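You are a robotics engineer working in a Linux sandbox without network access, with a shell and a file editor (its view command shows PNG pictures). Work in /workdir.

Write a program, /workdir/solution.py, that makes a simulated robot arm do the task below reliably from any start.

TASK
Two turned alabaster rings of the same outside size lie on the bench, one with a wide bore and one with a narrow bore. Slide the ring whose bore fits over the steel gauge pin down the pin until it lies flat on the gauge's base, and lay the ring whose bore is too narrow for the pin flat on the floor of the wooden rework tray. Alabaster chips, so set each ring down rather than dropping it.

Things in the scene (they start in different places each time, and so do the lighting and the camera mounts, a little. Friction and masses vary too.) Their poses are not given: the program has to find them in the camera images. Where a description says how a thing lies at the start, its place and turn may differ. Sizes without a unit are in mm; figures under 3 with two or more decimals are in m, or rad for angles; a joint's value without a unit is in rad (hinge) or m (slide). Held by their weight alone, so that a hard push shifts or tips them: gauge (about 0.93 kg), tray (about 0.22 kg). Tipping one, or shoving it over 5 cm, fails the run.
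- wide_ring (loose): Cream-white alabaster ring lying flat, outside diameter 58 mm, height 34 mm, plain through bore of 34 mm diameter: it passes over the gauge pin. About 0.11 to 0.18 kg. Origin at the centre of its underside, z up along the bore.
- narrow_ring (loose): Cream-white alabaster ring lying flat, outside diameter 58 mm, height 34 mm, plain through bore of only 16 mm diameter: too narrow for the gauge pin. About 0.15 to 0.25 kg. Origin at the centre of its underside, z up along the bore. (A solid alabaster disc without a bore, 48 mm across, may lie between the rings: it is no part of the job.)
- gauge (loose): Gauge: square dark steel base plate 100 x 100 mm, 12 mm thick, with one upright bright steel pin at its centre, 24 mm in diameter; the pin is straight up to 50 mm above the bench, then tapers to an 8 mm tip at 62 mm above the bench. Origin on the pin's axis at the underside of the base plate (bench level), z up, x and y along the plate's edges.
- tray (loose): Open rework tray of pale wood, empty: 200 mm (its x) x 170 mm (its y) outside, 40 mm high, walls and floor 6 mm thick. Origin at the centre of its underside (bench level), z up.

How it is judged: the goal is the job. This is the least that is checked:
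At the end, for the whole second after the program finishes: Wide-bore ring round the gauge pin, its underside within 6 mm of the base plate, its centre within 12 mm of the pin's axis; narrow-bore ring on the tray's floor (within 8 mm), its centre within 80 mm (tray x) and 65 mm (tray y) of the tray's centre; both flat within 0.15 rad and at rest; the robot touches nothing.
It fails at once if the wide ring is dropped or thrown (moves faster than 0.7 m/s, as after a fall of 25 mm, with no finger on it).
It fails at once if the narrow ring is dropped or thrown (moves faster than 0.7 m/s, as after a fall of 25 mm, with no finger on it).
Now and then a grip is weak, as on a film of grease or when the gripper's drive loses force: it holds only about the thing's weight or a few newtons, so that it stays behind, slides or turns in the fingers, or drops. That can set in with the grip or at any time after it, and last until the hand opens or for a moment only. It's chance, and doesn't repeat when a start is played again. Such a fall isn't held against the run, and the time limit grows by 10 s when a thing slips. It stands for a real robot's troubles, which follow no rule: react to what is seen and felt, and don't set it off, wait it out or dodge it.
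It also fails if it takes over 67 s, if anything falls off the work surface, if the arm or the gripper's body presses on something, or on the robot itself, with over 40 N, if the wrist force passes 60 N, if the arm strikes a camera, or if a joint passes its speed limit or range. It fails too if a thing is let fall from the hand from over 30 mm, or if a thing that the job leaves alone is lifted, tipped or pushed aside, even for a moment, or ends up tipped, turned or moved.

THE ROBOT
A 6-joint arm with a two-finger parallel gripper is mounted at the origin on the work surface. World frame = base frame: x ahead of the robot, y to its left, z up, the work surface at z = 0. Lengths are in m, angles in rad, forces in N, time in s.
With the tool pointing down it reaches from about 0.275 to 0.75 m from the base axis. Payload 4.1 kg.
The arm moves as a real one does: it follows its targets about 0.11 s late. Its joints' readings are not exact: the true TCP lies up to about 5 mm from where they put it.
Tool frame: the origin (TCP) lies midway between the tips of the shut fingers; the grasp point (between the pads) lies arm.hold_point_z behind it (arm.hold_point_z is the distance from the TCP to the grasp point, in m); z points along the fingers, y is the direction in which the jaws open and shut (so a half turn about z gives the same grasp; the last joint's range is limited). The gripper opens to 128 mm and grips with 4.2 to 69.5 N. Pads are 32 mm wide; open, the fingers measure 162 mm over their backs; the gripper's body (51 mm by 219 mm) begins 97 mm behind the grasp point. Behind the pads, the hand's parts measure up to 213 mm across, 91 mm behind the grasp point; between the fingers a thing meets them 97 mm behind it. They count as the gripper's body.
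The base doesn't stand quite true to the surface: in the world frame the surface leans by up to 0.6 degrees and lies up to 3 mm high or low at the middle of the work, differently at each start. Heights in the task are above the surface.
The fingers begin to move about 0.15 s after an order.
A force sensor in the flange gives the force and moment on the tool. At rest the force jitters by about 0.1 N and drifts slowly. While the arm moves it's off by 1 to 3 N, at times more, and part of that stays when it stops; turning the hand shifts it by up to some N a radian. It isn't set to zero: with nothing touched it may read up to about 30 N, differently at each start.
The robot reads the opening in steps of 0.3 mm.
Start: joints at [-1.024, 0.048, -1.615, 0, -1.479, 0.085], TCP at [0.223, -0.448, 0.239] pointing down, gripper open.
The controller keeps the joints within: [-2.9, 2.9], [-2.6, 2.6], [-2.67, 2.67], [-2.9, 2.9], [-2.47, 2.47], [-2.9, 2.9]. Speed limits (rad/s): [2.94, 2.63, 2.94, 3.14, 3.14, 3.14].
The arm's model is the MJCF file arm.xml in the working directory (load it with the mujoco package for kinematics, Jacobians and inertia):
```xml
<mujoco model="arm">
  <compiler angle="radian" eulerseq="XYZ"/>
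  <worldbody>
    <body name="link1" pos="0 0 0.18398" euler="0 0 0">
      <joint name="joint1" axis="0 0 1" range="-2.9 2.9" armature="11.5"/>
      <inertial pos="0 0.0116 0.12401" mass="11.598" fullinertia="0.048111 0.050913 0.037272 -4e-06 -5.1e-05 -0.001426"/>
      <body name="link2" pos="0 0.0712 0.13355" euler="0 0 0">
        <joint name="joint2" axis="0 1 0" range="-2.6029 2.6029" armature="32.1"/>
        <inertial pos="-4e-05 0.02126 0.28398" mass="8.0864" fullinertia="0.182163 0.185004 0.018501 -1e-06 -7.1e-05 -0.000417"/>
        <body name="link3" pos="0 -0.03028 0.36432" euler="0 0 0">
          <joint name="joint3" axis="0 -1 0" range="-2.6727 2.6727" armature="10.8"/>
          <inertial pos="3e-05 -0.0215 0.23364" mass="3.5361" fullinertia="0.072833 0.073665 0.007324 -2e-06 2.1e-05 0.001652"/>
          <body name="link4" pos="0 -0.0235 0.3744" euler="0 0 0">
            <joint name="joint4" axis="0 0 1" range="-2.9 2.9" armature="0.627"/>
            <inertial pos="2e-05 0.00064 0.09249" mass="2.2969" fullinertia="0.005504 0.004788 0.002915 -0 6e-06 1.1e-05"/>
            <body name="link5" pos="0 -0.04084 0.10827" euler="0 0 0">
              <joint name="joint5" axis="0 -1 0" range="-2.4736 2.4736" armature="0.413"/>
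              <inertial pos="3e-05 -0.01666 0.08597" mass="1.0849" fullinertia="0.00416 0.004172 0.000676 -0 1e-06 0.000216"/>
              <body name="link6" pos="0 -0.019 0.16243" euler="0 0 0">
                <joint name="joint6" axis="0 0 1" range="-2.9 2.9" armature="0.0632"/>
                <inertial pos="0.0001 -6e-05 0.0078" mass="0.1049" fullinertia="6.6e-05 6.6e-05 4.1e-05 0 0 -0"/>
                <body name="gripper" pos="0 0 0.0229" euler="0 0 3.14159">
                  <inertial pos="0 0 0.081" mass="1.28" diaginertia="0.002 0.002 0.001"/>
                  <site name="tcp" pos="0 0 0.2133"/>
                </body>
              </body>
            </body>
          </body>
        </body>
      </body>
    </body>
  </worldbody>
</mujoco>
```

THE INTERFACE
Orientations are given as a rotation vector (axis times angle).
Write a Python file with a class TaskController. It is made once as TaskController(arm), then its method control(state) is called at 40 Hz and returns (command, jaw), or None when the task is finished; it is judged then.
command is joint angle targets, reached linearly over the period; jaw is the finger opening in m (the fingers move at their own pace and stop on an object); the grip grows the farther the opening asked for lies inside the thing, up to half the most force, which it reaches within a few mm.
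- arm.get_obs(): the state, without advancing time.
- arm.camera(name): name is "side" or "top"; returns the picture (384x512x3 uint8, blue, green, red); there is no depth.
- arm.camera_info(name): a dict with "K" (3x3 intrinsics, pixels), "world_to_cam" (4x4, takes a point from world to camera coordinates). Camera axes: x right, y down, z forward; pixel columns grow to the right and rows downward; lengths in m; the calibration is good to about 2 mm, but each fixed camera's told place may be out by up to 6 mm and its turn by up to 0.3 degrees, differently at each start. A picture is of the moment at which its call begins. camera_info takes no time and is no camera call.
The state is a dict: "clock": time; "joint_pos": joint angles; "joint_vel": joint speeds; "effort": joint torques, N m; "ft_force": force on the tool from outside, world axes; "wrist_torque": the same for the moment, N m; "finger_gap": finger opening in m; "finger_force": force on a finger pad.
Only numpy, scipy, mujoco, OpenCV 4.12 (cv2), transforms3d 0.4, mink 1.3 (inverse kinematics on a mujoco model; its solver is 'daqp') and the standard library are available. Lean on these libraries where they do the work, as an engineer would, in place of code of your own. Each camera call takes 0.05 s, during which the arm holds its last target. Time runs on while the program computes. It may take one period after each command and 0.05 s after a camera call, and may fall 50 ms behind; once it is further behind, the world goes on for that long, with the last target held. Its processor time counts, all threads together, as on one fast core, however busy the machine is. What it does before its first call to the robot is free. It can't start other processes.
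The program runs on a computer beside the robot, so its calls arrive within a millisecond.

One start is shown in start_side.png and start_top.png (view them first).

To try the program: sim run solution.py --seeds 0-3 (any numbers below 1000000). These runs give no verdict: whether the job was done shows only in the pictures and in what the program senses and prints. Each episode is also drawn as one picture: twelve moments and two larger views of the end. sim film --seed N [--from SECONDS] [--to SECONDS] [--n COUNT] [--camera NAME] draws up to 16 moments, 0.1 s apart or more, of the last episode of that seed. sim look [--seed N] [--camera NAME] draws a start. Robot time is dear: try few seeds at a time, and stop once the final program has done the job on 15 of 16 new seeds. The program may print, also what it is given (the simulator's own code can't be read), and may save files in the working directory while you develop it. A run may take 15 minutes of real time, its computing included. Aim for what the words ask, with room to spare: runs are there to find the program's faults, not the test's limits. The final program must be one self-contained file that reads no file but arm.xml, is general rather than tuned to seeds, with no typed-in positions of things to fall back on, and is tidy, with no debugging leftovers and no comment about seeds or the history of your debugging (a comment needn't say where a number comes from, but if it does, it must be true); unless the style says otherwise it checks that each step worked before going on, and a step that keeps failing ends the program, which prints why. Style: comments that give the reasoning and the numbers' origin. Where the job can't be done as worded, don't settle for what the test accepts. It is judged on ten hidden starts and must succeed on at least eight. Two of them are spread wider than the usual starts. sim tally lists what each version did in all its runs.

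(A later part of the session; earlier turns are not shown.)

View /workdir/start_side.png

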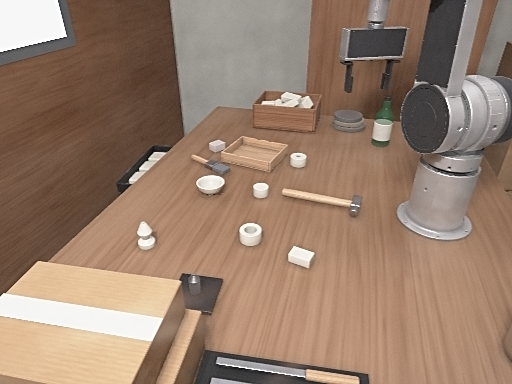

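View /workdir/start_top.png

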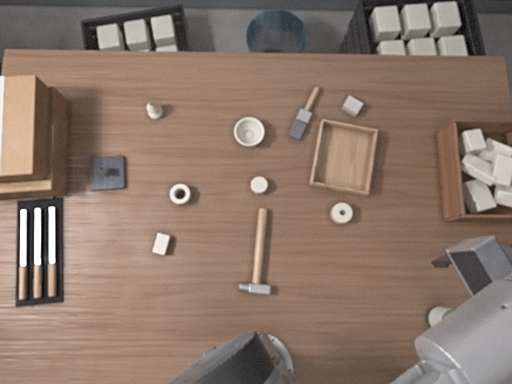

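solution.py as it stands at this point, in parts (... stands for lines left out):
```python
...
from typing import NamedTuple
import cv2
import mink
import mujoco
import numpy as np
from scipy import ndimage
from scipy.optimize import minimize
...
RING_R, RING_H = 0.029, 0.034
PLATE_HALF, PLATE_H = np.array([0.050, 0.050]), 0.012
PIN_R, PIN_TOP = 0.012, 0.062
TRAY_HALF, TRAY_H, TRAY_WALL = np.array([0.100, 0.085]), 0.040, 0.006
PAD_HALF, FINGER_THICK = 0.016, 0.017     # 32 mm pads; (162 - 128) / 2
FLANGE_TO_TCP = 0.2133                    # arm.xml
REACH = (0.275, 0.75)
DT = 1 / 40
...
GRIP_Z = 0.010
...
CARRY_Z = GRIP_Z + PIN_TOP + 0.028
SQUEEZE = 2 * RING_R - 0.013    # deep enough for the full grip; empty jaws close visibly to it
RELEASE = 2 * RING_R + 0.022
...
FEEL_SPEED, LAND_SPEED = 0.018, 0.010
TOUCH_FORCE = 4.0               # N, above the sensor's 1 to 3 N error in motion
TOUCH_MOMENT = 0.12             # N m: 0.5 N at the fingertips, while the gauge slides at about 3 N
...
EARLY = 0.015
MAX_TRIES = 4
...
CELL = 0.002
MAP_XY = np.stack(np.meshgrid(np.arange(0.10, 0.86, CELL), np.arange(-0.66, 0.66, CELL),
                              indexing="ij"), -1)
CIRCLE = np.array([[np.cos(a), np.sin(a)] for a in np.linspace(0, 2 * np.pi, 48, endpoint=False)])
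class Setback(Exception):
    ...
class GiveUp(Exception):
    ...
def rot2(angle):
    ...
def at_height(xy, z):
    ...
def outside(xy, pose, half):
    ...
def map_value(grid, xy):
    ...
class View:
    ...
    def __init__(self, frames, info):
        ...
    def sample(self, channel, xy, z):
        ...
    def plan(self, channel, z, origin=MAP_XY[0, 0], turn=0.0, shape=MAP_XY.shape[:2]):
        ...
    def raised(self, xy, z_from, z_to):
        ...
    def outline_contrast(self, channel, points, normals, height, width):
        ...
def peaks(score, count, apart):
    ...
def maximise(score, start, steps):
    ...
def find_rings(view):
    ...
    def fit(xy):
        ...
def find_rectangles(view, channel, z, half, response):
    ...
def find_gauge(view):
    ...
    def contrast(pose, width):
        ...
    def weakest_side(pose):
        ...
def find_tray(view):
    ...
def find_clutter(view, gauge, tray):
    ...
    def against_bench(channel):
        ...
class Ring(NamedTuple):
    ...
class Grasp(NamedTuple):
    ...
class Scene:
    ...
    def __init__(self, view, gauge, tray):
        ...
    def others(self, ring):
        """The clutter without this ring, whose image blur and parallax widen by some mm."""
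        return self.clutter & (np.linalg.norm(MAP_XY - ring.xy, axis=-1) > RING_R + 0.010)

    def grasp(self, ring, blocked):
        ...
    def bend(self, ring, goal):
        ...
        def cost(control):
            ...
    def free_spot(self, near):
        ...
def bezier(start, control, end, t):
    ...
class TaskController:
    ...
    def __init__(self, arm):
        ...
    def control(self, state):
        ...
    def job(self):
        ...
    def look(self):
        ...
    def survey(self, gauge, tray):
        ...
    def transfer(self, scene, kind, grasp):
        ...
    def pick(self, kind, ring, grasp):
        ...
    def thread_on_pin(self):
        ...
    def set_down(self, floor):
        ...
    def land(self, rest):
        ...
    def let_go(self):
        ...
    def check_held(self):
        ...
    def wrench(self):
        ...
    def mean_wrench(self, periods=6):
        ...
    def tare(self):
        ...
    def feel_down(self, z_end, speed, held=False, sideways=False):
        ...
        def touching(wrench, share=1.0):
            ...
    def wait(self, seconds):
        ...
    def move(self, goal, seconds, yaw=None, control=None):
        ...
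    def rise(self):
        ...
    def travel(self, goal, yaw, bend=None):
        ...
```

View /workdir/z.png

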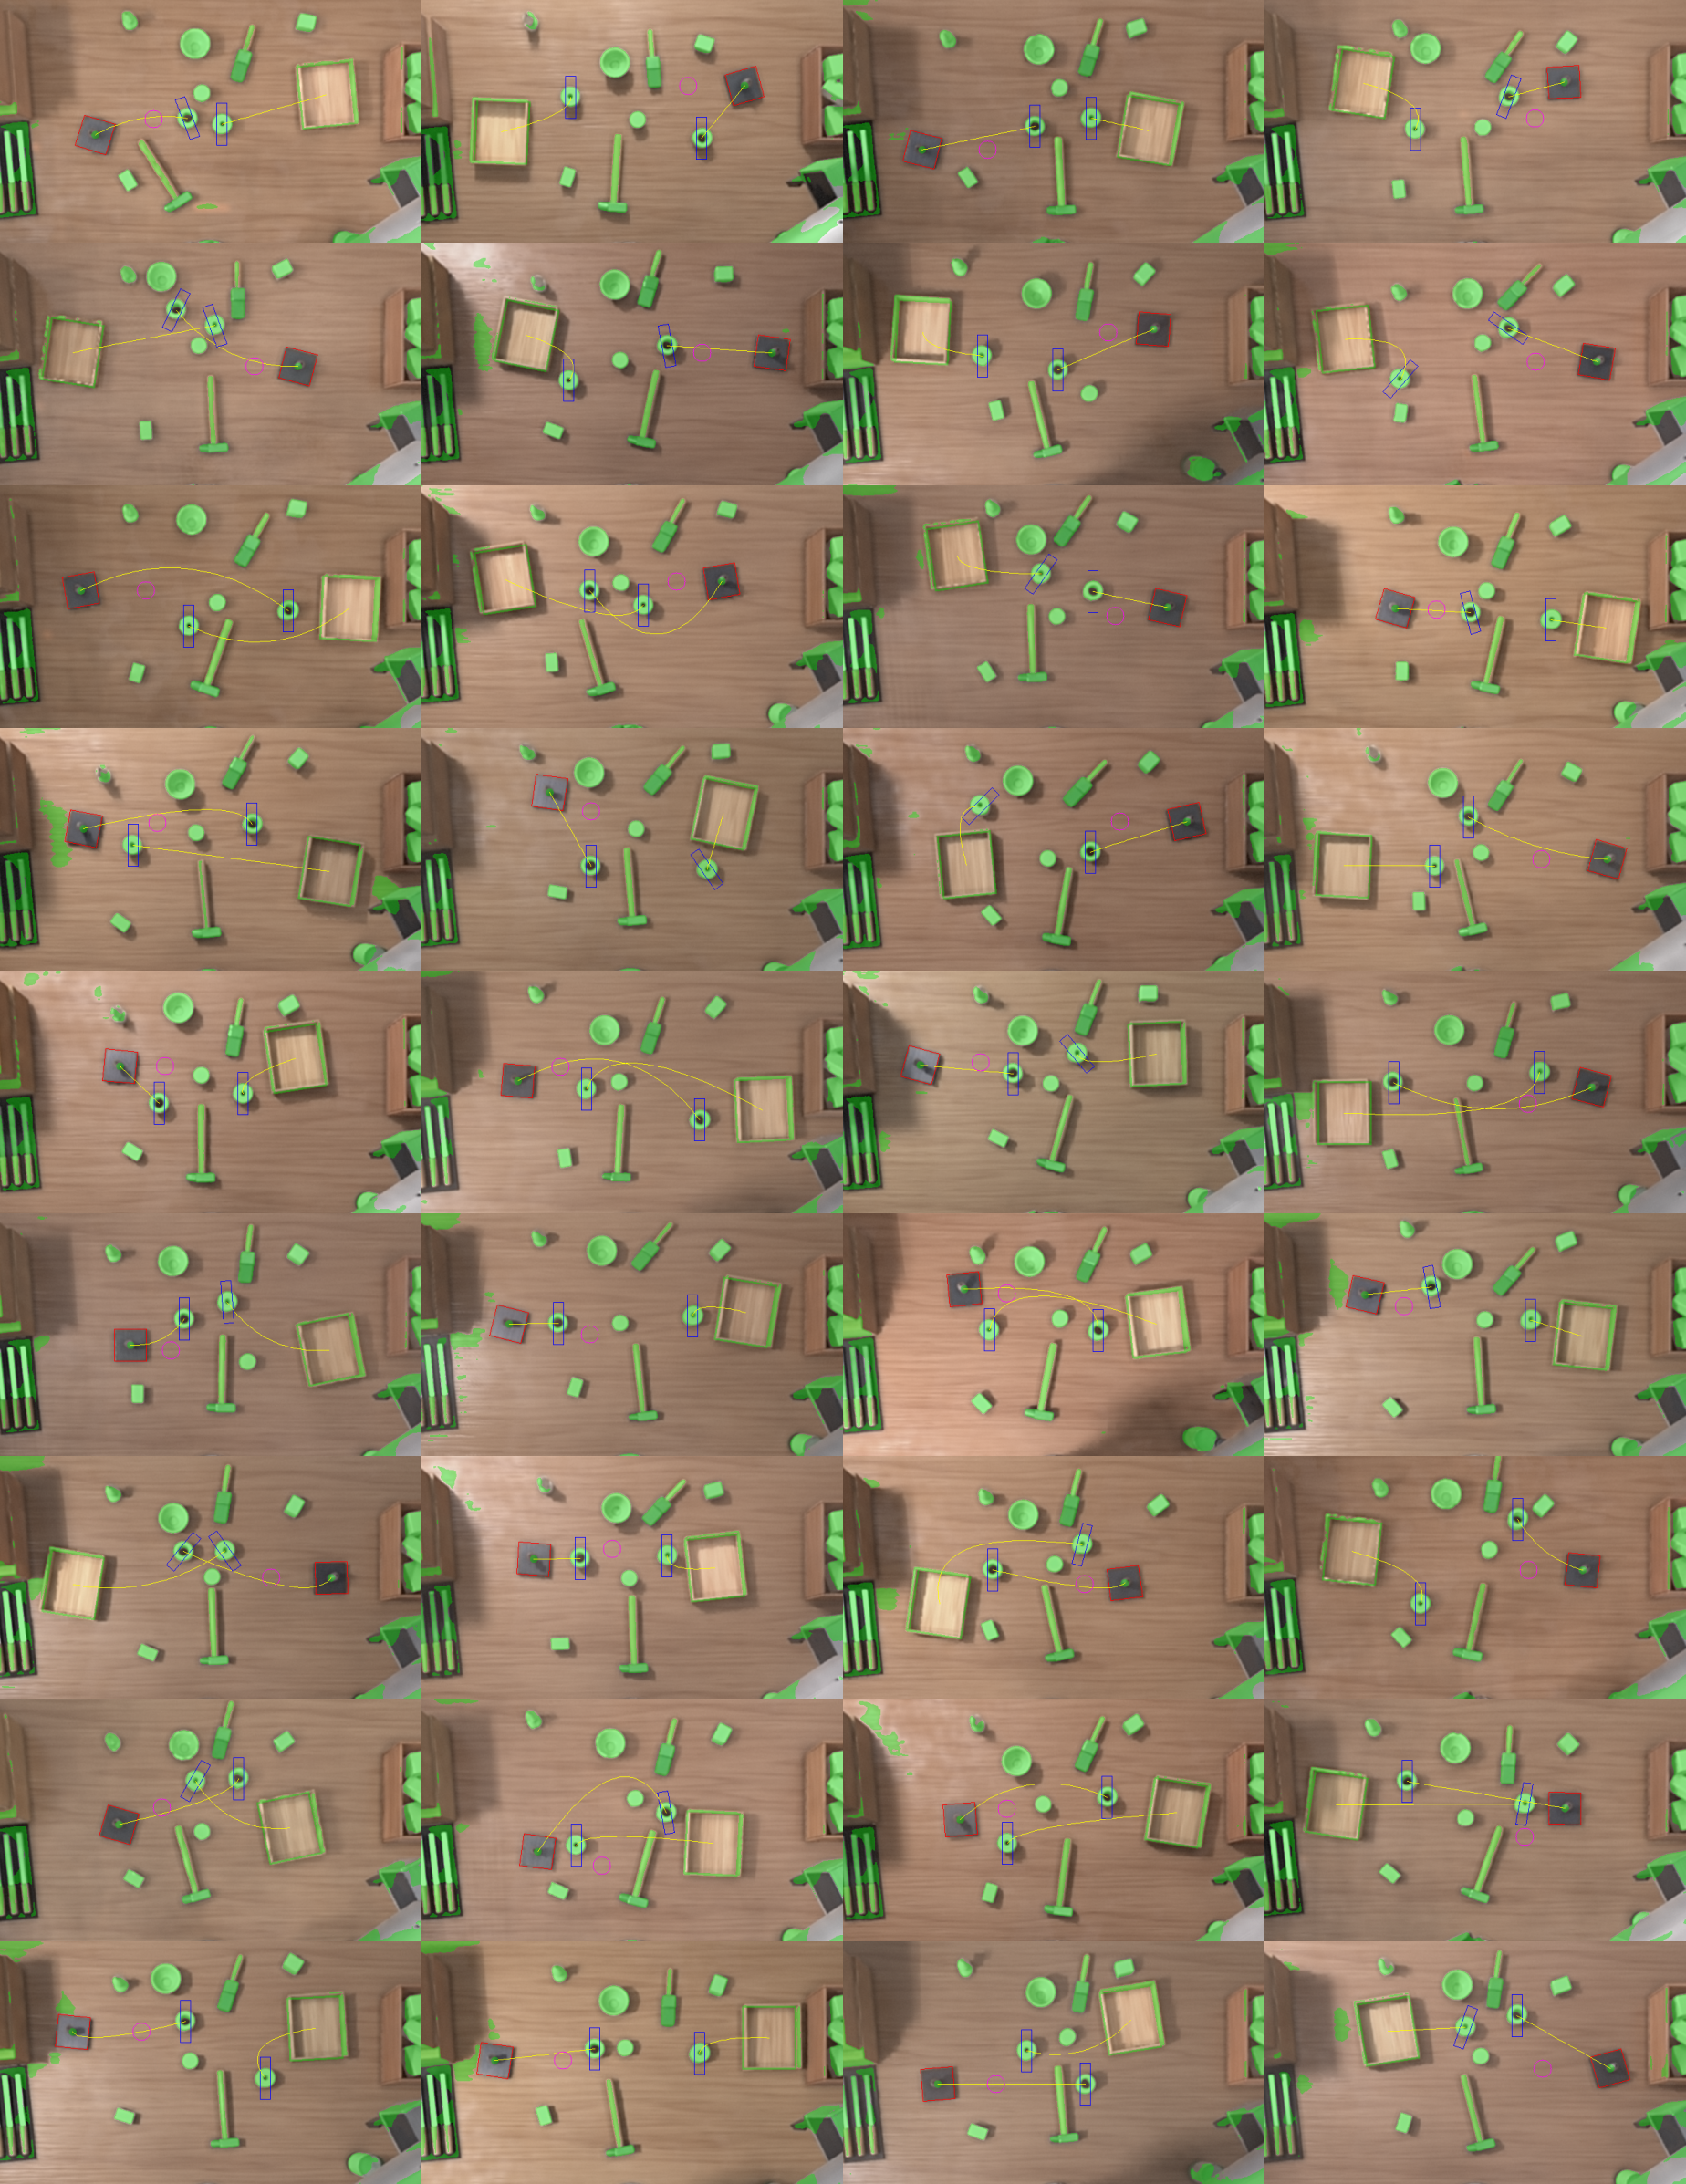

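```bash
cd /workdir; python - <<'E'
s=open('solution.py').read()
s=s.replace('''        return self.clutter & (np.linalg.norm(MAP_XY - ring.xy, axis=-1) > RING_R + 0.010)
''','''        others = self.clutter & (np.linalg.norm(MAP_XY - ring.xy, axis=-1) > RING_R + 0.010)
        if ring.z < PLATE_H:
            others |= outside(MAP_XY, self.gauge, PLATE_HALF) < 0
        return others
''')
open('solution.py','w').write(s)
E
mkdir -p logs; cat > wrap.py <<'E'

import pickle
_Base=TaskController
class TaskController(_Base):
    def __init__(s,arm):
        s.L=[]; s.V=[]; super().__init__(arm); s.id='%05d'%(abs(arm.camera_info('top')['world_to_cam'][0,3])*1e7%1e5); s.weak=False
    def control(s,st):
        r=super().control(st)
        s.L.append(dict(st,pos=s.pos.copy(),jaw=s.jaw,zero=s.zero.copy()))
        if s.jaw<=SQUEEZE and len(s.L)>12 and s.L[-12]['jaw']<=SQUEEZE:
            w=st['finger_force']<25
            if w!=s.weak: print(f"  {st['clock']:.1f} finger force {st['finger_force']:.1f} gap {st['finger_gap']*1e3:.1f} z {s.pos[2]*1e3:.0f}")
            s.weak=w
        else: s.weak=False
        if r is None or len(s.L)%200==0:
            if r is None: s.side=(s.arm.camera('side'),s.arm.camera_info('side')); print('id',s.id,'max q6',max(abs(l['joint_pos'][5]) for l in s.L).round(2))
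            pickle.dump((s.L,s.V,getattr(s,'side',None),getattr(s,'sc',None)),open(f'logs/{s.id}.pkl','wb'))
        return r
    def look(s):
        f=[s.arm.camera('top') for _ in range(3)]; i=s.arm.camera_info('top'); s.V.append((f,i)); return View(f,i)
    def survey(s,g,t):
        sc=yield from super().survey(g,t); s.sc=(g,t)
        print(f"  {s.state['clock']:.1f} see",{k:(r.xy.round(3).tolist(),r.z,bool(r.home),((r.xy-(g if k=='wide' else t)[:2])*1e3).round().tolist() if r.home else '') for k,r in sc.rings.items()})
        return sc
    def feel_down(s,z,v,held=False,sideways=False):
        r=yield from super().feel_down(z,v,held,sideways)
        if r: print(f"  {s.state['clock']:.1f} touch z={s.pos[2]*1e3:.1f} end={z*1e3:.0f}",(s.wrench()-s.zero).round(2))
        return r
E
cat > dev.sh <<'E'
cat solution.py wrap.py $2 > dev.py; sim run dev.py --seeds $1
E
bash dev.sh 0-3
```

```text
seed 0: ran (34.33 s, 0.86 s of it while the program computed)
  peaks (forces smoothed over 0.04 s; joint_speed as a share of its limit): {'wrist_N': 16.97, 'joint_speed': 0.72}
  printed:
      0.0 see {'narrow': ([0.47, -0.036], 0.0, False, ''), 'wide': ([0.488, 0.072], 0.0, False, '')}
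      13.2 touch z=12.7 end=-9 [-1.7   2.74 16.92  0.5   0.67 -0.02]
      28.6 touch z=22.0 end=-3 [-2.230e+00 -1.550e+00  1.813e+01 -4.900e-01  6.600e-01  1.000e-02]
      32.7 see {'wide': ([0.441, 0.365], 0.012, True, [4.0, 4.0]), 'narrow': ([0.567, -0.362], 0.006, True, [6.0, 1.0])}
    Done: the wide ring is on the gauge and the narrow ring is in the tray.
    id 11861 max q6 2.34
seed 1: ran (34.83 s, 0.98 s of it while the program computed)
  peaks (forces smoothed over 0.04 s; joint_speed as a share of its limit): {'wrist_N': 17.65, 'joint_speed': 0.73}
  printed:
      0.0 see {'wide': ([0.426, -0.218], 0.0, False, ''), 'narrow': ([0.554, 0.191], 0.0, False, '')}
      12.6 touch z=48.2 end=30 [ 1.2  -0.05  0.84 -0.16 -0.38  0.01]
      15.6 touch z=19.1 end=-3 [-2.47  1.6  16.1   0.25  0.74 -0.05]
      29.2 touch z=15.0 end=-9 [-2.7  -1.4  19.11 -0.75  0.84 -0.04]
      33.2 see {'wide': ([0.592, -0.353], 0.012, True, [2.0, -0.0]), 'narrow': ([0.44, 0.406], 0.006, True, [-6.0, -1.0])}
    Done: the wide ring is on the gauge and the narrow ring is in the tray.
    id 37692 max q6 2.38
seed 2: ran (33.04 s, 0.89 s of it while the program computed)
  peaks (forces smoothed over 0.04 s; joint_speed as a share of its limit): {'wrist_N': 18.37, 'joint_speed': 0.6}
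  printed:
      0.0 see {'wide': ([0.463, 0.058], 0.0, False, ''), 'narrow': ([0.489, -0.118], 0.0, False, '')}
      14.8 touch z=22.8 end=-3 [-1.99 -2.33 18.63 -0.72  0.42 -0.02]
      28.3 touch z=13.0 end=-9 [-1.79  3.85 19.45  0.77  0.59 -0.02]
      31.4 see {'wide': ([0.394, 0.412], 0.012, True, [4.0, 1.0]), 'narrow': ([0.458, -0.297], 0.006, True, [8.0, 1.0])}
    Done: the wide ring is on the gauge and the narrow ring is in the tray.
    id 51823 max q6 2.46
seed 3: ran (33.11 s, 0.83 s of it while the program computed)
  peaks (forces smoothed over 0.04 s; joint_speed as a share of its limit): {'wrist_N': 15.75, 'joint_speed': 0.65}
  printed:
      0.0 see {'wide': ([0.556, -0.106], 0.0, False, ''), 'narrow': ([0.454, 0.187], 0.0, False, '')}
      13.1 touch z=16.5 end=-9 [-3.22 -0.92 15.63 -0.24  0.68 -0.  ]
      28.0 touch z=20.3 end=-3 [-3.07 -0.27 16.68  0.06  0.6  -0.  ]
      31.5 see {'wide': ([0.605, -0.28], 0.012, True, [4.0, -1.0]), 'narrow': ([0.596, 0.35], 0.006, True, [-1.0, 1.0])}
    Done: the wide ring is on the gauge and the narrow ring is in the tray.
    id 26972 max q6 2.16
seed 0 drawn, picture: /workdir/pics/film_45_0.png
seed 1 drawn, picture: /workdir/pics/film_45_1.png
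seed 2 drawn, picture: /workdir/pics/film_45_2.png
seed 3 drawn, picture: /workdir/pics/film_45_3.png
4 run
```

View /workdir/pics/film_45_0.png

```bash
cd /workdir; bash dev.sh 4-11
```

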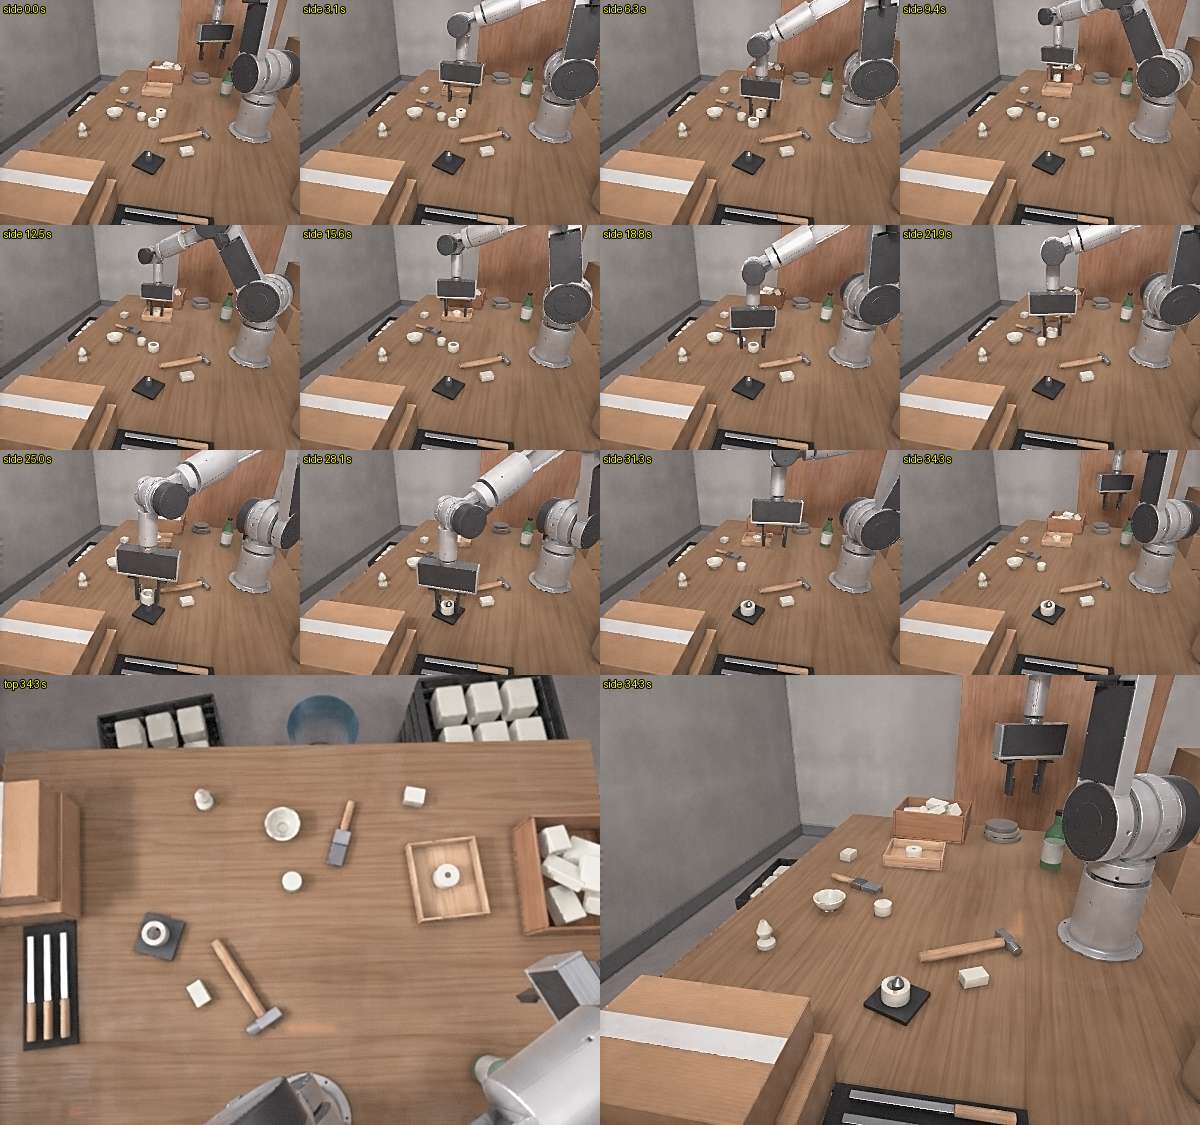

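```text
seed 4: ran (33.57 s, 0.92 s of it while the program computed)
  peaks (forces smoothed over 0.04 s; joint_speed as a share of its limit): {'wrist_N': 17.93, 'joint_speed': 0.44}
  printed:
      0.0 see {'wide': ([0.647, 0.107], 0.0, False, ''), 'narrow': ([0.599, -0.013], 0.0, False, '')}
      13.6 touch z=14.0 end=-9 [-2.02 -1.55 16.52 -0.51  0.4  -0.02]
      28.7 touch z=21.8 end=-3 [-2.07  1.02 19.98  0.4   0.94 -0.02]
      31.9 see {'wide': ([0.469, -0.272], 0.012, True, [-3.0, 2.0]), 'narrow': ([0.51, 0.428], 0.006, True, [-5.0, -2.0])}
    Done: the wide ring is on the gauge and the narrow ring is in the tray.
    id 89279 max q6 2.33
seed 5: ran (33.69 s, 1.07 s of it while the program computed)
  peaks (forces smoothed over 0.04 s; joint_speed as a share of its limit): {'wrist_N': 15.02, 'joint_speed': 0.66}
  printed:
      0.0 see {'narrow': ([0.427, 0.197], 0.0, False, ''), 'wide': ([0.536, -0.11], 0.0, False, '')}
      13.4 touch z=15.7 end=-9 [-3.16 -1.79 15.79 -0.3   0.73 -0.03]
      28.8 touch z=17.8 end=-3 [-0.82  2.84 15.58  0.62  0.41 -0.03]
      32.1 see {'wide': ([0.513, -0.436], 0.012, True, [-1.0, 2.0]), 'narrow': ([0.566, 0.329], 0.006, True, [-1.0, -1.0])}
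    Done: the wide ring is on the gauge and the narrow ring is in the tray.
    id 66728 max q6 2.16
seed 6: ran (44.74 s, 0.99 s of it while the program computed)
  peaks (forces smoothed over 0.04 s; joint_speed as a share of its limit): {'wrist_N': 16.41, 'joint_speed': 0.7}
  printed:
      0.0 see {'wide': ([0.461, -0.014], 0.0, False, ''), 'narrow': ([0.505, 0.222], 0.0, False, '')}
      14.9 touch z=19.0 end=-3 [-2.22  2.26 18.12  0.54  0.86 -0.02]
      22.6 finger force 4.6 gap 56.6 z 10
    23.7 s, narrow ring: slipped out of the fingers.
      26.4 see {'wide': ([0.59, -0.315], 0.012, True, [2.0, -1.0]), 'narrow': ([0.5, 0.223], 0.0, False, '')}
      37.7 finger force 23.1 gap 56.6 z 26
      39.1 touch z=13.2 end=-9 [-0.09  0.64  3.6   0.03  0.01 -0.  ]
      43.1 see {'wide': ([0.591, -0.315], 0.012, True, [3.0, -1.0]), 'narrow': ([0.572, 0.409], 0.006, True, [-6.0, 0.0])}
    Done: the wide ring is on the gauge and the narrow ring is in the tray.
    id 02808 max q6 2.25
seed 7: ran (34.17 s, 0.87 s of it while the program computed)
  peaks (forces smoothed over 0.04 s; joint_speed as a share of its limit): {'wrist_N': 14.75, 'joint_speed': 0.59}
  printed:
      0.0 see {'wide': ([0.59, -0.105], 0.0, False, ''), 'narrow': ([0.432, 0.233], 0.0, False, '')}
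      13.3 touch z=16.7 end=-9 [-3.14 -2.45 16.7  -0.5   0.36 -0.04]
      29.3 touch z=17.5 end=-3 [ 0.06 -0.04  5.33 -0.02 -0.03 -0.02]
      32.5 see {'wide': ([0.489, -0.382], 0.012, True, [3.0, 0.0]), 'narrow': ([0.553, 0.411], 0.006, True, [-4.0, 6.0])}
    Done: the wide ring is on the gauge and the narrow ring is in the tray.
    id 41006 max q6 0.97
seed 8: ran (36.42 s, 1.02 s of it while the program computed)
  peaks (forces smoothed over 0.04 s; joint_speed as a share of its limit): {'wrist_N': 17.43, 'joint_speed': 0.72}
  printed:
      0.0 see {'narrow': ([0.419, 0.068], 0.0, False, ''), 'wide': ([0.466, -0.243], 0.0, False, '')}
      13.5 touch z=14.7 end=-9 [-2.49  3.02 18.77  0.69  1.03 -0.06]
      28.9 touch z=19.8 end=-3 [-3.050e+00 -1.190e+00  1.596e+01 -3.000e-01  4.900e-01  1.000e-02]
      35.1 see {'wide': ([0.529, 0.407], 0.012, True, [-0.0, 2.0])}
    Stopped: the narrow ring is not seen lying flat anywhere.
    id 12895 max q6 2.29
seed 9: ran (44.68 s, 0.95 s of it while the program computed)
  peaks (forces smoothed over 0.04 s; joint_speed as a share of its limit): {'wrist_N': 15.47, 'joint_speed': 0.54}
  printed:
      0.0 see {'narrow': ([0.483, -0.035], 0.0, False, ''), 'wide': ([0.529, 0.132], 0.0, False, '')}
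      6.9 finger force 6.0 gap 56.6 z 10
    8.0 s, narrow ring: slipped out of the fingers.
      10.4 see {'narrow': ([0.49, -0.035], 0.0, False, ''), 'wide': ([0.528, 0.132], 0.0, False, '')}
      23.4 touch z=12.5 end=-9 [-2.96 -0.8  15.53 -0.34  0.58  0.  ]
      36.2 touch z=60.8 end=30 [-1.23  0.47  2.06 -0.03  0.53 -0.01]
      39.6 touch z=21.6 end=-3 [-1.67  1.45 16.69  0.29  0.8  -0.05]
      43.0 see {'wide': ([0.563, -0.281], 0.012, True, [5.0, 0.0]), 'narrow': ([0.569, 0.397], 0.006, True, [5.0, 0.0])}
    Done: the wide ring is on the gauge and the narrow ring is in the tray.
    id 95493 max q6 2.25
seed 10: ran (33.51 s, 0.78 s of it while the program computed)
  peaks (forces smoothed over 0.04 s; joint_speed as a share of its limit): {'wrist_N': 17.69, 'joint_speed': 0.63}
  printed:
      0.0 see {'wide': ([0.526, -0.124], 0.0, False, ''), 'narrow': ([0.581, 0.039], 0.0, False, '')}
      14.6 touch z=19.8 end=-3 [-2.86  3.51 19.36  0.66  0.77 -0.  ]
      27.9 touch z=15.0 end=-9 [-3.570e+00 -2.180e+00  1.824e+01 -3.900e-01  6.900e-01 -1.000e-02]
      31.9 see {'wide': ([0.478, -0.357], 0.012, True, [2.0, 0.0]), 'narrow': ([0.636, 0.302], 0.006, True, [-1.0, 1.0])}
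    Done: the wide ring is on the gauge and the narrow ring is in the tray.
    id 77294 max q6 2.35
seed 11: ran (34.63 s, 0.8 s of it while the program computed)
  peaks (forces smoothed over 0.04 s; joint_speed as a share of its limit): {'wrist_N': 7.51, 'joint_speed': 0.67}
  printed:
      0.0 see {'wide': ([0.461, 0.014], 0.0, False, ''), 'narrow': ([0.438, -0.238], 0.0, False, '')}
      12.2 touch z=15.2 end=-9 [-1.12  0.31  9.    0.19  0.3  -0.01]
      24.4 touch z=64.0 end=30 [ 1.76  0.88  2.89  0.05 -0.65 -0.  ]
      25.7 touch z=57.3 end=30 [ 2.26  1.    1.25  0.14 -0.63  0.01]
      29.1 touch z=20.5 end=-3 [-1.59 -0.24  4.67  0.    0.07 -0.01]
      33.0 see {'wide': ([0.474, 0.25], 0.012, True, [0.0, 1.0]), 'narrow': ([0.409, -0.408], 0.006, True, [-3.0, 1.0])}
    Done: the wide ring is on the gauge and the narrow ring is in the tray.
    id 16915 max q6 2.13
seed 4 drawn, picture: /workdir/pics/film_53_4.png
seed 5 drawn, picture: /workdir/pics/film_53_5.png
seed 6 drawn, picture: /workdir/pics/film_53_6.png
seed 7 drawn, picture: /workdir/pics/film_53_7.png
seed 8 drawn, picture: /workdir/pics/film_53_8.png
seed 9 drawn, picture: /workdir/pics/film_53_9.png
seed 10 drawn, picture: /workdir/pics/film_53_10.png
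seed 11 drawn, picture: /workdir/pics/film_53_11.png
8 run
```

View /workdir/pics/film_53_8.png

```bash
cd /workdir; cat > an2.py <<'E'
import pickle,sys,numpy as np
L=pickle.load(open(f'logs/{sys.argv[1]}.pkl','rb'))[0]
np.set_printoptions(precision=2,suppress=True,linewidth=200)
for l in L[::int(sys.argv[4])]:
    if float(sys.argv[2])<l['clock']<float(sys.argv[3]): print(f"{l['clock']:.2f} z={l['pos'][2]*1e3:.1f} jaw={l['jaw']*1e3:.0f} gap={l['finger_gap']*1e3:.1f} ff={l['finger_force']:.1f}",np.r_[l['ft_force'],l['wrist_torque']]-l['zero'])
E
python an2.py 02808 22.1 23.8 3; echo; python an2.py 02808 37.4 39.5 3; echo;  python an2.py 41006 28.6 29.8 2; echo; python an2.py 16915 28.4 29.5 2
cat > t4.py <<'E'
import pickle,glob,numpy as np
from solution import *
ims=[]
for f in sorted(glob.glob('logs/*.pkl')):
    L,V,side,sc=pickle.load(open(f,'rb')); v=View(*V[-1]); g,t=sc
    r=np.hypot(*np.mgrid[-20:21,-20:21])*CELL
    out=[]
    for c,z in((g,PLATE_H),(t,TRAY_WALL)):
        def fit(xy):
            contrast, facing = v.outline_contrast(v.blue, xy + RING_R * CIRCLE, CIRCLE, RING_H, 0.002)
            return np.mean(contrast * np.where(facing, 0.3, 1.0))
        c0=v.raised(c[:2],RING_H+z,RING_H)
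        xy=max((c0+d for d in np.mgrid[-.012:.013:.002,-.012:.013:.002].reshape(2,-1).T),key=fit); xy=maximise(fit,xy,[.002,.002])
        core, between, stone, edge, beyond = (v.sample(v.blue, xy + radius * CIRCLE, RING_H) for radius in (0.003, 0.0125, 0.023, 0.0255, 0.034))
        lv=np.median(stone); out.append(np.round([np.percentile(edge-beyond,30),lv-np.percentile(stone,10),lv-np.median(core),lv-np.median(between)],2))
        ims.append(cv2.resize(np.exp(np.dstack([v.plan(ch,RING_H,xy-0.06,0,(60,60)) for ch in(v.blue,v.green,v.red)]))-5,None,fx=3,fy=3).clip(0,255).astype(np.uint8))
    print(f,*out)
while len(ims)%8: ims.append(ims[0]*0)
cv2.imwrite('z.png',np.vstack([np.hstack(ims[i:i+8]) for i in range(0,len(ims),8)]))
E
python t4.py
```

View /workdir/z.png

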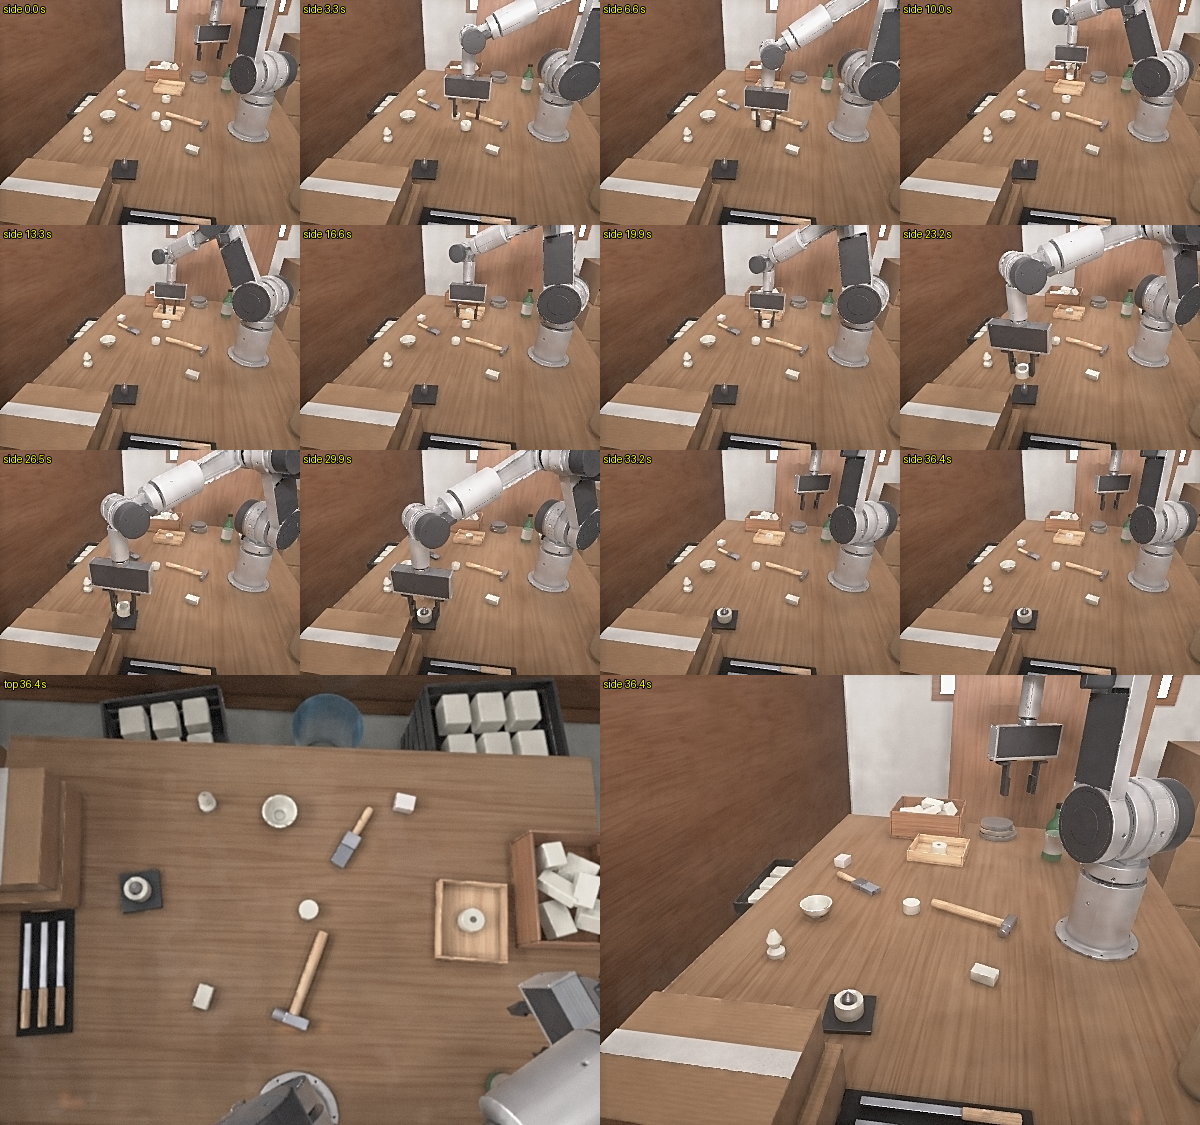

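```text
22.12 z=9.6 jaw=59 gap=74.2 ff=0.0 [-0.5  -0.16  0.06  0.02  0.01  0.  ]
22.20 z=9.6 jaw=54 gap=69.1 ff=0.0 [-0.21  0.4   0.49  0.02  0.02 -0.  ]
22.27 z=9.6 jaw=49 gap=63.7 ff=0.2 [-0.33  0.26 -0.02  0.02 -0.04 -0.01]
22.35 z=9.6 jaw=45 gap=58.6 ff=0.1 [-0.25  0.15  0.09  0.01 -0.03 -0.01]
22.43 z=9.6 jaw=45 gap=56.8 ff=34.7 [-0.4   0.17 -1.13  0.02  0.04 -0.  ]
22.50 z=9.6 jaw=45 gap=56.8 ff=34.7 [-0.51  0.15 -1.08  0.02  0.03 -0.  ]
22.57 z=9.6 jaw=45 gap=56.6 ff=19.5 [-0.38  0.18 -1.19  0.01  0.    0.01]
22.65 z=9.6 jaw=45 gap=56.6 ff=3.8 [-0.28  0.15 -0.45 -0.03  0.05  0.  ]
22.73 z=9.9 jaw=45 gap=56.6 ff=3.5 [-0.68  0.31 -0.38 -0.03  0.03  0.  ]
22.80 z=12.0 jaw=45 gap=56.6 ff=3.4 [-0.87  0.42 -0.46 -0.    0.09  0.  ]
22.88 z=16.7 jaw=45 gap=56.6 ff=3.4 [-0.14  0.66 -0.78  0.03 -0.04  0.  ]
22.95 z=24.3 jaw=45 gap=56.6 ff=3.4 [-0.18  0.57 -2.2  -0.   -0.05 -0.  ]
23.02 z=34.4 jaw=45 gap=56.6 ff=3.4 [-0.21 -0.43 -1.74 -0.01 -0.05  0.  ]
23.10 z=46.4 jaw=45 gap=56.6 ff=3.4 [-1.09  0.07 -1.59 -0.01  0.07 -0.01]
23.18 z=59.0 jaw=45 gap=54.8 ff=0.0 [-1.01 -1.57 -1.79 -0.01 -0.02 -0.  ]
23.25 z=71.3 jaw=45 gap=47.1 ff=0.0 [-0.01  0.12 -1.21  0.    0.01 -0.  ]
23.32 z=82.1 jaw=45 gap=45.3 ff=0.0 [ 0.72  1.09 -0.03  0.   -0.01  0.  ]
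23.40 z=90.6 jaw=45 gap=45.1 ff=0.0 [-1.    0.4   0.11  0.01 -0.   -0.01]
23.48 z=96.3 jaw=45 gap=45.1 ff=0.0 [-0.16  0.93  1.   -0.01 -0.    0.01]
23.55 z=99.2 jaw=45 gap=45.1 ff=0.0 [-0.16  0.34  1.21  0.01 -0.02 -0.02]
23.62 z=100.0 jaw=45 gap=45.1 ff=0.0 [ 0.27 -0.63  0.79  0.01  0.01  0.  ]
23.70 z=100.0 jaw=80 gap=45.1 ff=0.0 [-0.15 -0.05  0.06  0.    0.   -0.01]
23.77 z=100.0 jaw=80 gap=45.1 ff=0.0 [-0.4   0.23 -0.25  0.   -0.01 -0.01]

37.45 z=30.7 jaw=45 gap=56.3 ff=34.7 [ 0.33 -0.41  0.43  0.01  0.01  0.  ]
37.52 z=29.4 jaw=45 gap=56.3 ff=34.7 [-0.31 -0.1   0.19  0.01  0.02  0.  ]
37.60 z=28.0 jaw=45 gap=56.3 ff=34.7 [-0.16  0.52  0.15  0.02  0.01 -0.  ]
37.67 z=26.7 jaw=45 gap=56.3 ff=34.7 [-0.22  0.17  0.75  0.02  0.01 -0.  ]
37.75 z=25.3 jaw=45 gap=56.6 ff=21.9 [ 0.61 -0.56  0.05 -0.   -0.    0.  ]
37.83 z=24.0 jaw=45 gap=56.6 ff=21.3 [ 0.94  0.11 -0.39 -0.   -0.02 -0.02]
37.90 z=23.2 jaw=45 gap=56.6 ff=21.2 [ 0.63 -0.22  0.14  0.02 -0.01 -0.01]
37.98 z=22.5 jaw=45 gap=56.6 ff=21.2 [ 0.09 -0.01  0.57 -0.   -0.   -0.  ]
38.05 z=21.7 jaw=45 gap=56.6 ff=21.2 [ 0.64 -0.28  0.55  0.01 -0.01 -0.02]
38.12 z=21.0 jaw=45 gap=56.6 ff=21.2 [ 0.41 -0.02  0.2   0.01 -0.01 -0.02]
38.20 z=20.2 jaw=45 gap=56.6 ff=21.2 [ 0.2   0.05 -0.08 -0.01 -0.02 -0.01]
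38.27 z=19.5 jaw=45 gap=56.6 ff=21.2 [ 0.51 -0.27 -0.32 -0.01 -0.01  0.  ]
38.35 z=18.7 jaw=45 gap=56.6 ff=21.2 [-0.24 -0.56  0.38  0.    0.01  0.01]
38.42 z=18.0 jaw=45 gap=56.6 ff=21.2 [ 0.31 -0.39  0.55  0.01  0.02 -0.  ]
38.50 z=17.2 jaw=45 gap=56.6 ff=21.2 [-0.33  0.53  1.03  0.03  0.02 -0.02]
38.58 z=16.5 jaw=45 gap=56.6 ff=21.2 [-0.23  0.11  0.52  0.02  0.01 -0.01]
38.65 z=15.7 jaw=45 gap=56.6 ff=21.2 [ 0.22  0.1   0.71  0.02  0.01 -0.01]
38.73 z=15.0 jaw=45 gap=56.6 ff=21.2 [ 0.68 -0.33  0.86  0.01 -0.01 -0.01]
38.80 z=14.2 jaw=45 gap=56.6 ff=21.2 [ 0.33 -0.13  2.89 -0.05 -0.    0.01]
38.88 z=13.5 jaw=45 gap=56.6 ff=21.2 [-0.78  0.32  3.65 -0.    0.29 -0.01]
38.95 z=13.2 jaw=45 gap=56.6 ff=21.2 [-0.57  0.3   3.64  0.01  0.3  -0.01]
39.02 z=13.2 jaw=45 gap=56.6 ff=21.2 [-0.46  0.36  3.82  0.03  0.15 -0.  ]
39.10 z=13.2 jaw=80 gap=56.6 ff=21.2 [-0.04  0.68  3.31  0.02 -0.01 -0.  ]
39.17 z=13.2 jaw=80 gap=56.6 ff=21.2 [ 0.11  0.38  3.35  0.02 -0.02 -0.  ]
39.25 z=13.2 jaw=80 gap=58.1 ff=0.0 [-0.52  0.56  2.01  0.02  0.04 -0.01]
39.33 z=13.2 jaw=80 gap=69.6 ff=0.0 [-0.49  0.23  1.61  0.01  0.03 -0.  ]
39.40 z=13.2 jaw=80 gap=77.8 ff=0.0 [-0.48  0.17  1.86  0.01  0.02  0.01]
39.48 z=13.2 jaw=80 gap=79.6 ff=0.0 [-0.52  0.52  1.97  0.02  0.02  0.  ]

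28.64 z=22.5 jaw=45 gap=58.4 ff=28.1 [ 0.25  0.52  0.65 -0.01 -0.03  0.  ]
28.69 z=22.0 jaw=45 gap=58.4 ff=28.1 [-0.06 -0.01  0.92 -0.02 -0.02  0.01]
28.74 z=21.5 jaw=45 gap=58.4 ff=28.1 [-0.03  0.42  0.54 -0.01 -0.01  0.  ]
28.79 z=21.0 jaw=45 gap=58.4 ff=28.1 [ 0.27  0.56  0.68  0.   -0.01  0.01]
28.84 z=20.5 jaw=45 gap=58.4 ff=28.1 [ 0.74  0.49  1.08 -0.01 -0.02  0.  ]
28.89 z=20.0 jaw=45 gap=58.4 ff=28.1 [-0.    0.27  0.92 -0.   -0.02 -0.  ]
28.94 z=19.5 jaw=45 gap=58.4 ff=28.1 [ 0.38 -0.25  1.18 -0.02 -0.02 -0.  ]
28.99 z=19.0 jaw=45 gap=58.4 ff=28.1 [-0.23 -0.51  1.05 -0.02 -0.01 -0.  ]
29.04 z=18.5 jaw=45 gap=58.4 ff=28.1 [ 0.5   0.21  0.79 -0.01 -0.01  0.01]
29.09 z=18.0 jaw=45 gap=58.4 ff=28.1 [ 0.7   0.38  1.14 -0.   -0.02  0.  ]
29.14 z=17.5 jaw=45 gap=58.4 ff=28.2 [ 0.5   0.14  2.98 -0.05 -0.04 -0.01]
29.19 z=17.5 jaw=45 gap=58.4 ff=28.1 [ 0.04  0.6   5.32  0.03  0.03 -0.01]
29.24 z=17.5 jaw=45 gap=58.4 ff=28.1 [-0.2   0.21  5.11  0.01  0.03 -0.02]
29.29 z=17.5 jaw=45 gap=58.4 ff=28.1 [-0.08 -0.13  5.07 -0.02 -0.   -0.01]
29.34 z=17.5 jaw=45 gap=58.4 ff=28.1 [ 0.42 -0.18  5.21 -0.03 -0.04 -0.01]
29.39 z=17.5 jaw=45 gap=58.4 ff=28.1 [ 0.67 -0.04  5.35 -0.03 -0.07 -0.02]
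29.44 z=17.5 jaw=45 gap=58.4 ff=28.1 [ 0.34 -0.15  5.15 -0.06 -0.1  -0.01]
29.49 z=17.5 jaw=80 gap=58.4 ff=28.1 [ 0.91 -0.15  5.08 -0.06 -0.13 -0.01]
29.54 z=17.5 jaw=80 gap=58.4 ff=28.1 [ 0.77 -0.25  4.9  -0.07 -0.15 -0.01]
29.59 z=17.5 jaw=80 gap=58.4 ff=28.1 [ 0.9  -0.09  4.92 -0.08 -0.16 -0.02]
29.64 z=17.5 jaw=80 gap=59.9 ff=0.0 [-0.27  0.12  2.32 -0.    0.    0.  ]
29.69 z=17.5 jaw=80 gap=66.8 ff=0.0 [ 0.06  0.05  2.34 -0.01 -0.    0.  ]
29.74 z=17.5 jaw=80 gap=75.0 ff=0.0 [ 0.13 -0.12  2.37 -0.02 -0.01  0.  ]
29.79 z=17.5 jaw=80 gap=78.3 ff=0.0 [-0.11 -0.09  2.4  -0.02 -0.01 -0.  ]

28.43 z=25.0 jaw=45 gap=56.6 ff=30.1 [-0.95  0.48  0.07 -0.01 -0.01 -0.01]
28.48 z=24.5 jaw=45 gap=56.6 ff=30.1 [-1.47  1.02  0.51 -0.01 -0.01 -0.02]
28.52 z=24.0 jaw=45 gap=56.6 ff=30.1 [-1.15  1.12  0.57 -0.01 -0.01 -0.01]
28.57 z=23.5 jaw=45 gap=56.6 ff=30.1 [-1.08  1.08  0.38 -0.01 -0.01 -0.  ]
28.62 z=23.0 jaw=45 gap=56.6 ff=30.1 [-1.27  0.61 -0.29 -0.   -0.01 -0.01]
28.68 z=22.5 jaw=45 gap=56.6 ff=30.1 [-0.76  0.65  0.08 -0.   -0.   -0.01]
28.73 z=22.0 jaw=45 gap=56.6 ff=30.1 [-0.38  0.3   0.03 -0.01 -0.   -0.01]
28.77 z=21.5 jaw=45 gap=56.6 ff=30.1 [-0.78  0.14  0.51 -0.01 -0.01 -0.01]
28.82 z=21.0 jaw=45 gap=56.6 ff=30.1 [-0.87  0.54  1.56  0.02  0.01  0.  ]
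28.88 z=20.5 jaw=45 gap=56.6 ff=30.1 [-0.23 -0.22  1.22  0.01  0.    0.  ]
28.93 z=20.5 jaw=45 gap=56.6 ff=30.1 [-0.97 -0.05  4.81  0.    0.1  -0.01]
28.98 z=20.5 jaw=45 gap=56.6 ff=30.1 [-1.48 -0.22  4.86 -0.01  0.12 -0.01]
29.02 z=20.5 jaw=45 gap=56.6 ff=30.1 [-1.46 -0.31  4.86  0.    0.08 -0.02]
29.07 z=20.5 jaw=45 gap=56.6 ff=30.1 [-1.59 -0.34  4.65 -0.    0.07 -0.01]
29.12 z=20.5 jaw=45 gap=56.6 ff=30.1 [-1.56 -0.23  4.67  0.01  0.08 -0.01]
29.18 z=20.5 jaw=45 gap=56.6 ff=30.1 [-1.49 -0.36  4.67 -0.    0.07 -0.01]
29.23 z=20.5 jaw=80 gap=56.6 ff=30.1 [-1.37 -0.13  4.79  0.    0.06 -0.01]
29.27 z=20.5 jaw=80 gap=56.6 ff=30.1 [-1.7   0.01  4.84  0.01  0.05 -0.01]
29.32 z=20.5 jaw=80 gap=56.6 ff=30.1 [-1.39 -0.17  5.13  0.01  0.04 -0.01]
29.38 z=20.5 jaw=80 gap=57.9 ff=0.0 [-0.82 -0.53  2.01 -0.02  0.   -0.01]
29.43 z=20.5 jaw=80 gap=65.0 ff=0.0 [-0.75 -0.2   2.14 -0.01 -0.   -0.01]
29.48 z=20.5 jaw=80 gap=73.7 ff=0.0 [-0.66 -0.54  2.65 -0.02 -0.   -0.01]
logs/02808.pkl [0.62 0.11 0.61 0.59] [ 0.36  0.03  0.94 -0.01]
logs/11861.pkl [0.76 0.03 0.79 0.68] [ 0.35  0.01  0.51 -0.  ]
logs/12895.pkl [0.71 0.13 0.63 0.65] [ 0.38  0.05  0.74 -0.  ]
logs/16915.pkl [0.8  0.02 0.74 0.72] [ 0.41  0.04  0.67 -0.  ]
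logs/26972.pkl [0.82 0.04 0.68 0.64] [ 0.48  0.03  0.69 -0.01]
logs/37692.pkl [0.82 0.02 0.81 0.73] [ 0.33  0.02  0.95 -0.01]
logs/41006.pkl [0.59 0.08 0.54 0.78] [ 0.54  0.06  0.77 -0.  ]
logs/51823.pkl [0.77 0.05 0.72 0.73] [0.37 0.03 0.79 0.  ]
logs/66728.pkl [0.87 0.06 0.71 0.98] [ 0.48  0.01  1.   -0.01]
logs/77294.pkl [0.76 0.06 0.69 0.85] [ 0.46  0.04  0.94 -0.01]
logs/89279.pkl [0.89 0.08 0.57 0.8 ] [ 0.53  0.04  0.61 -0.  ]
logs/95493.pkl [0.89 0.12 0.73 0.76] [ 0.53  0.01  0.8  -0.01]
```

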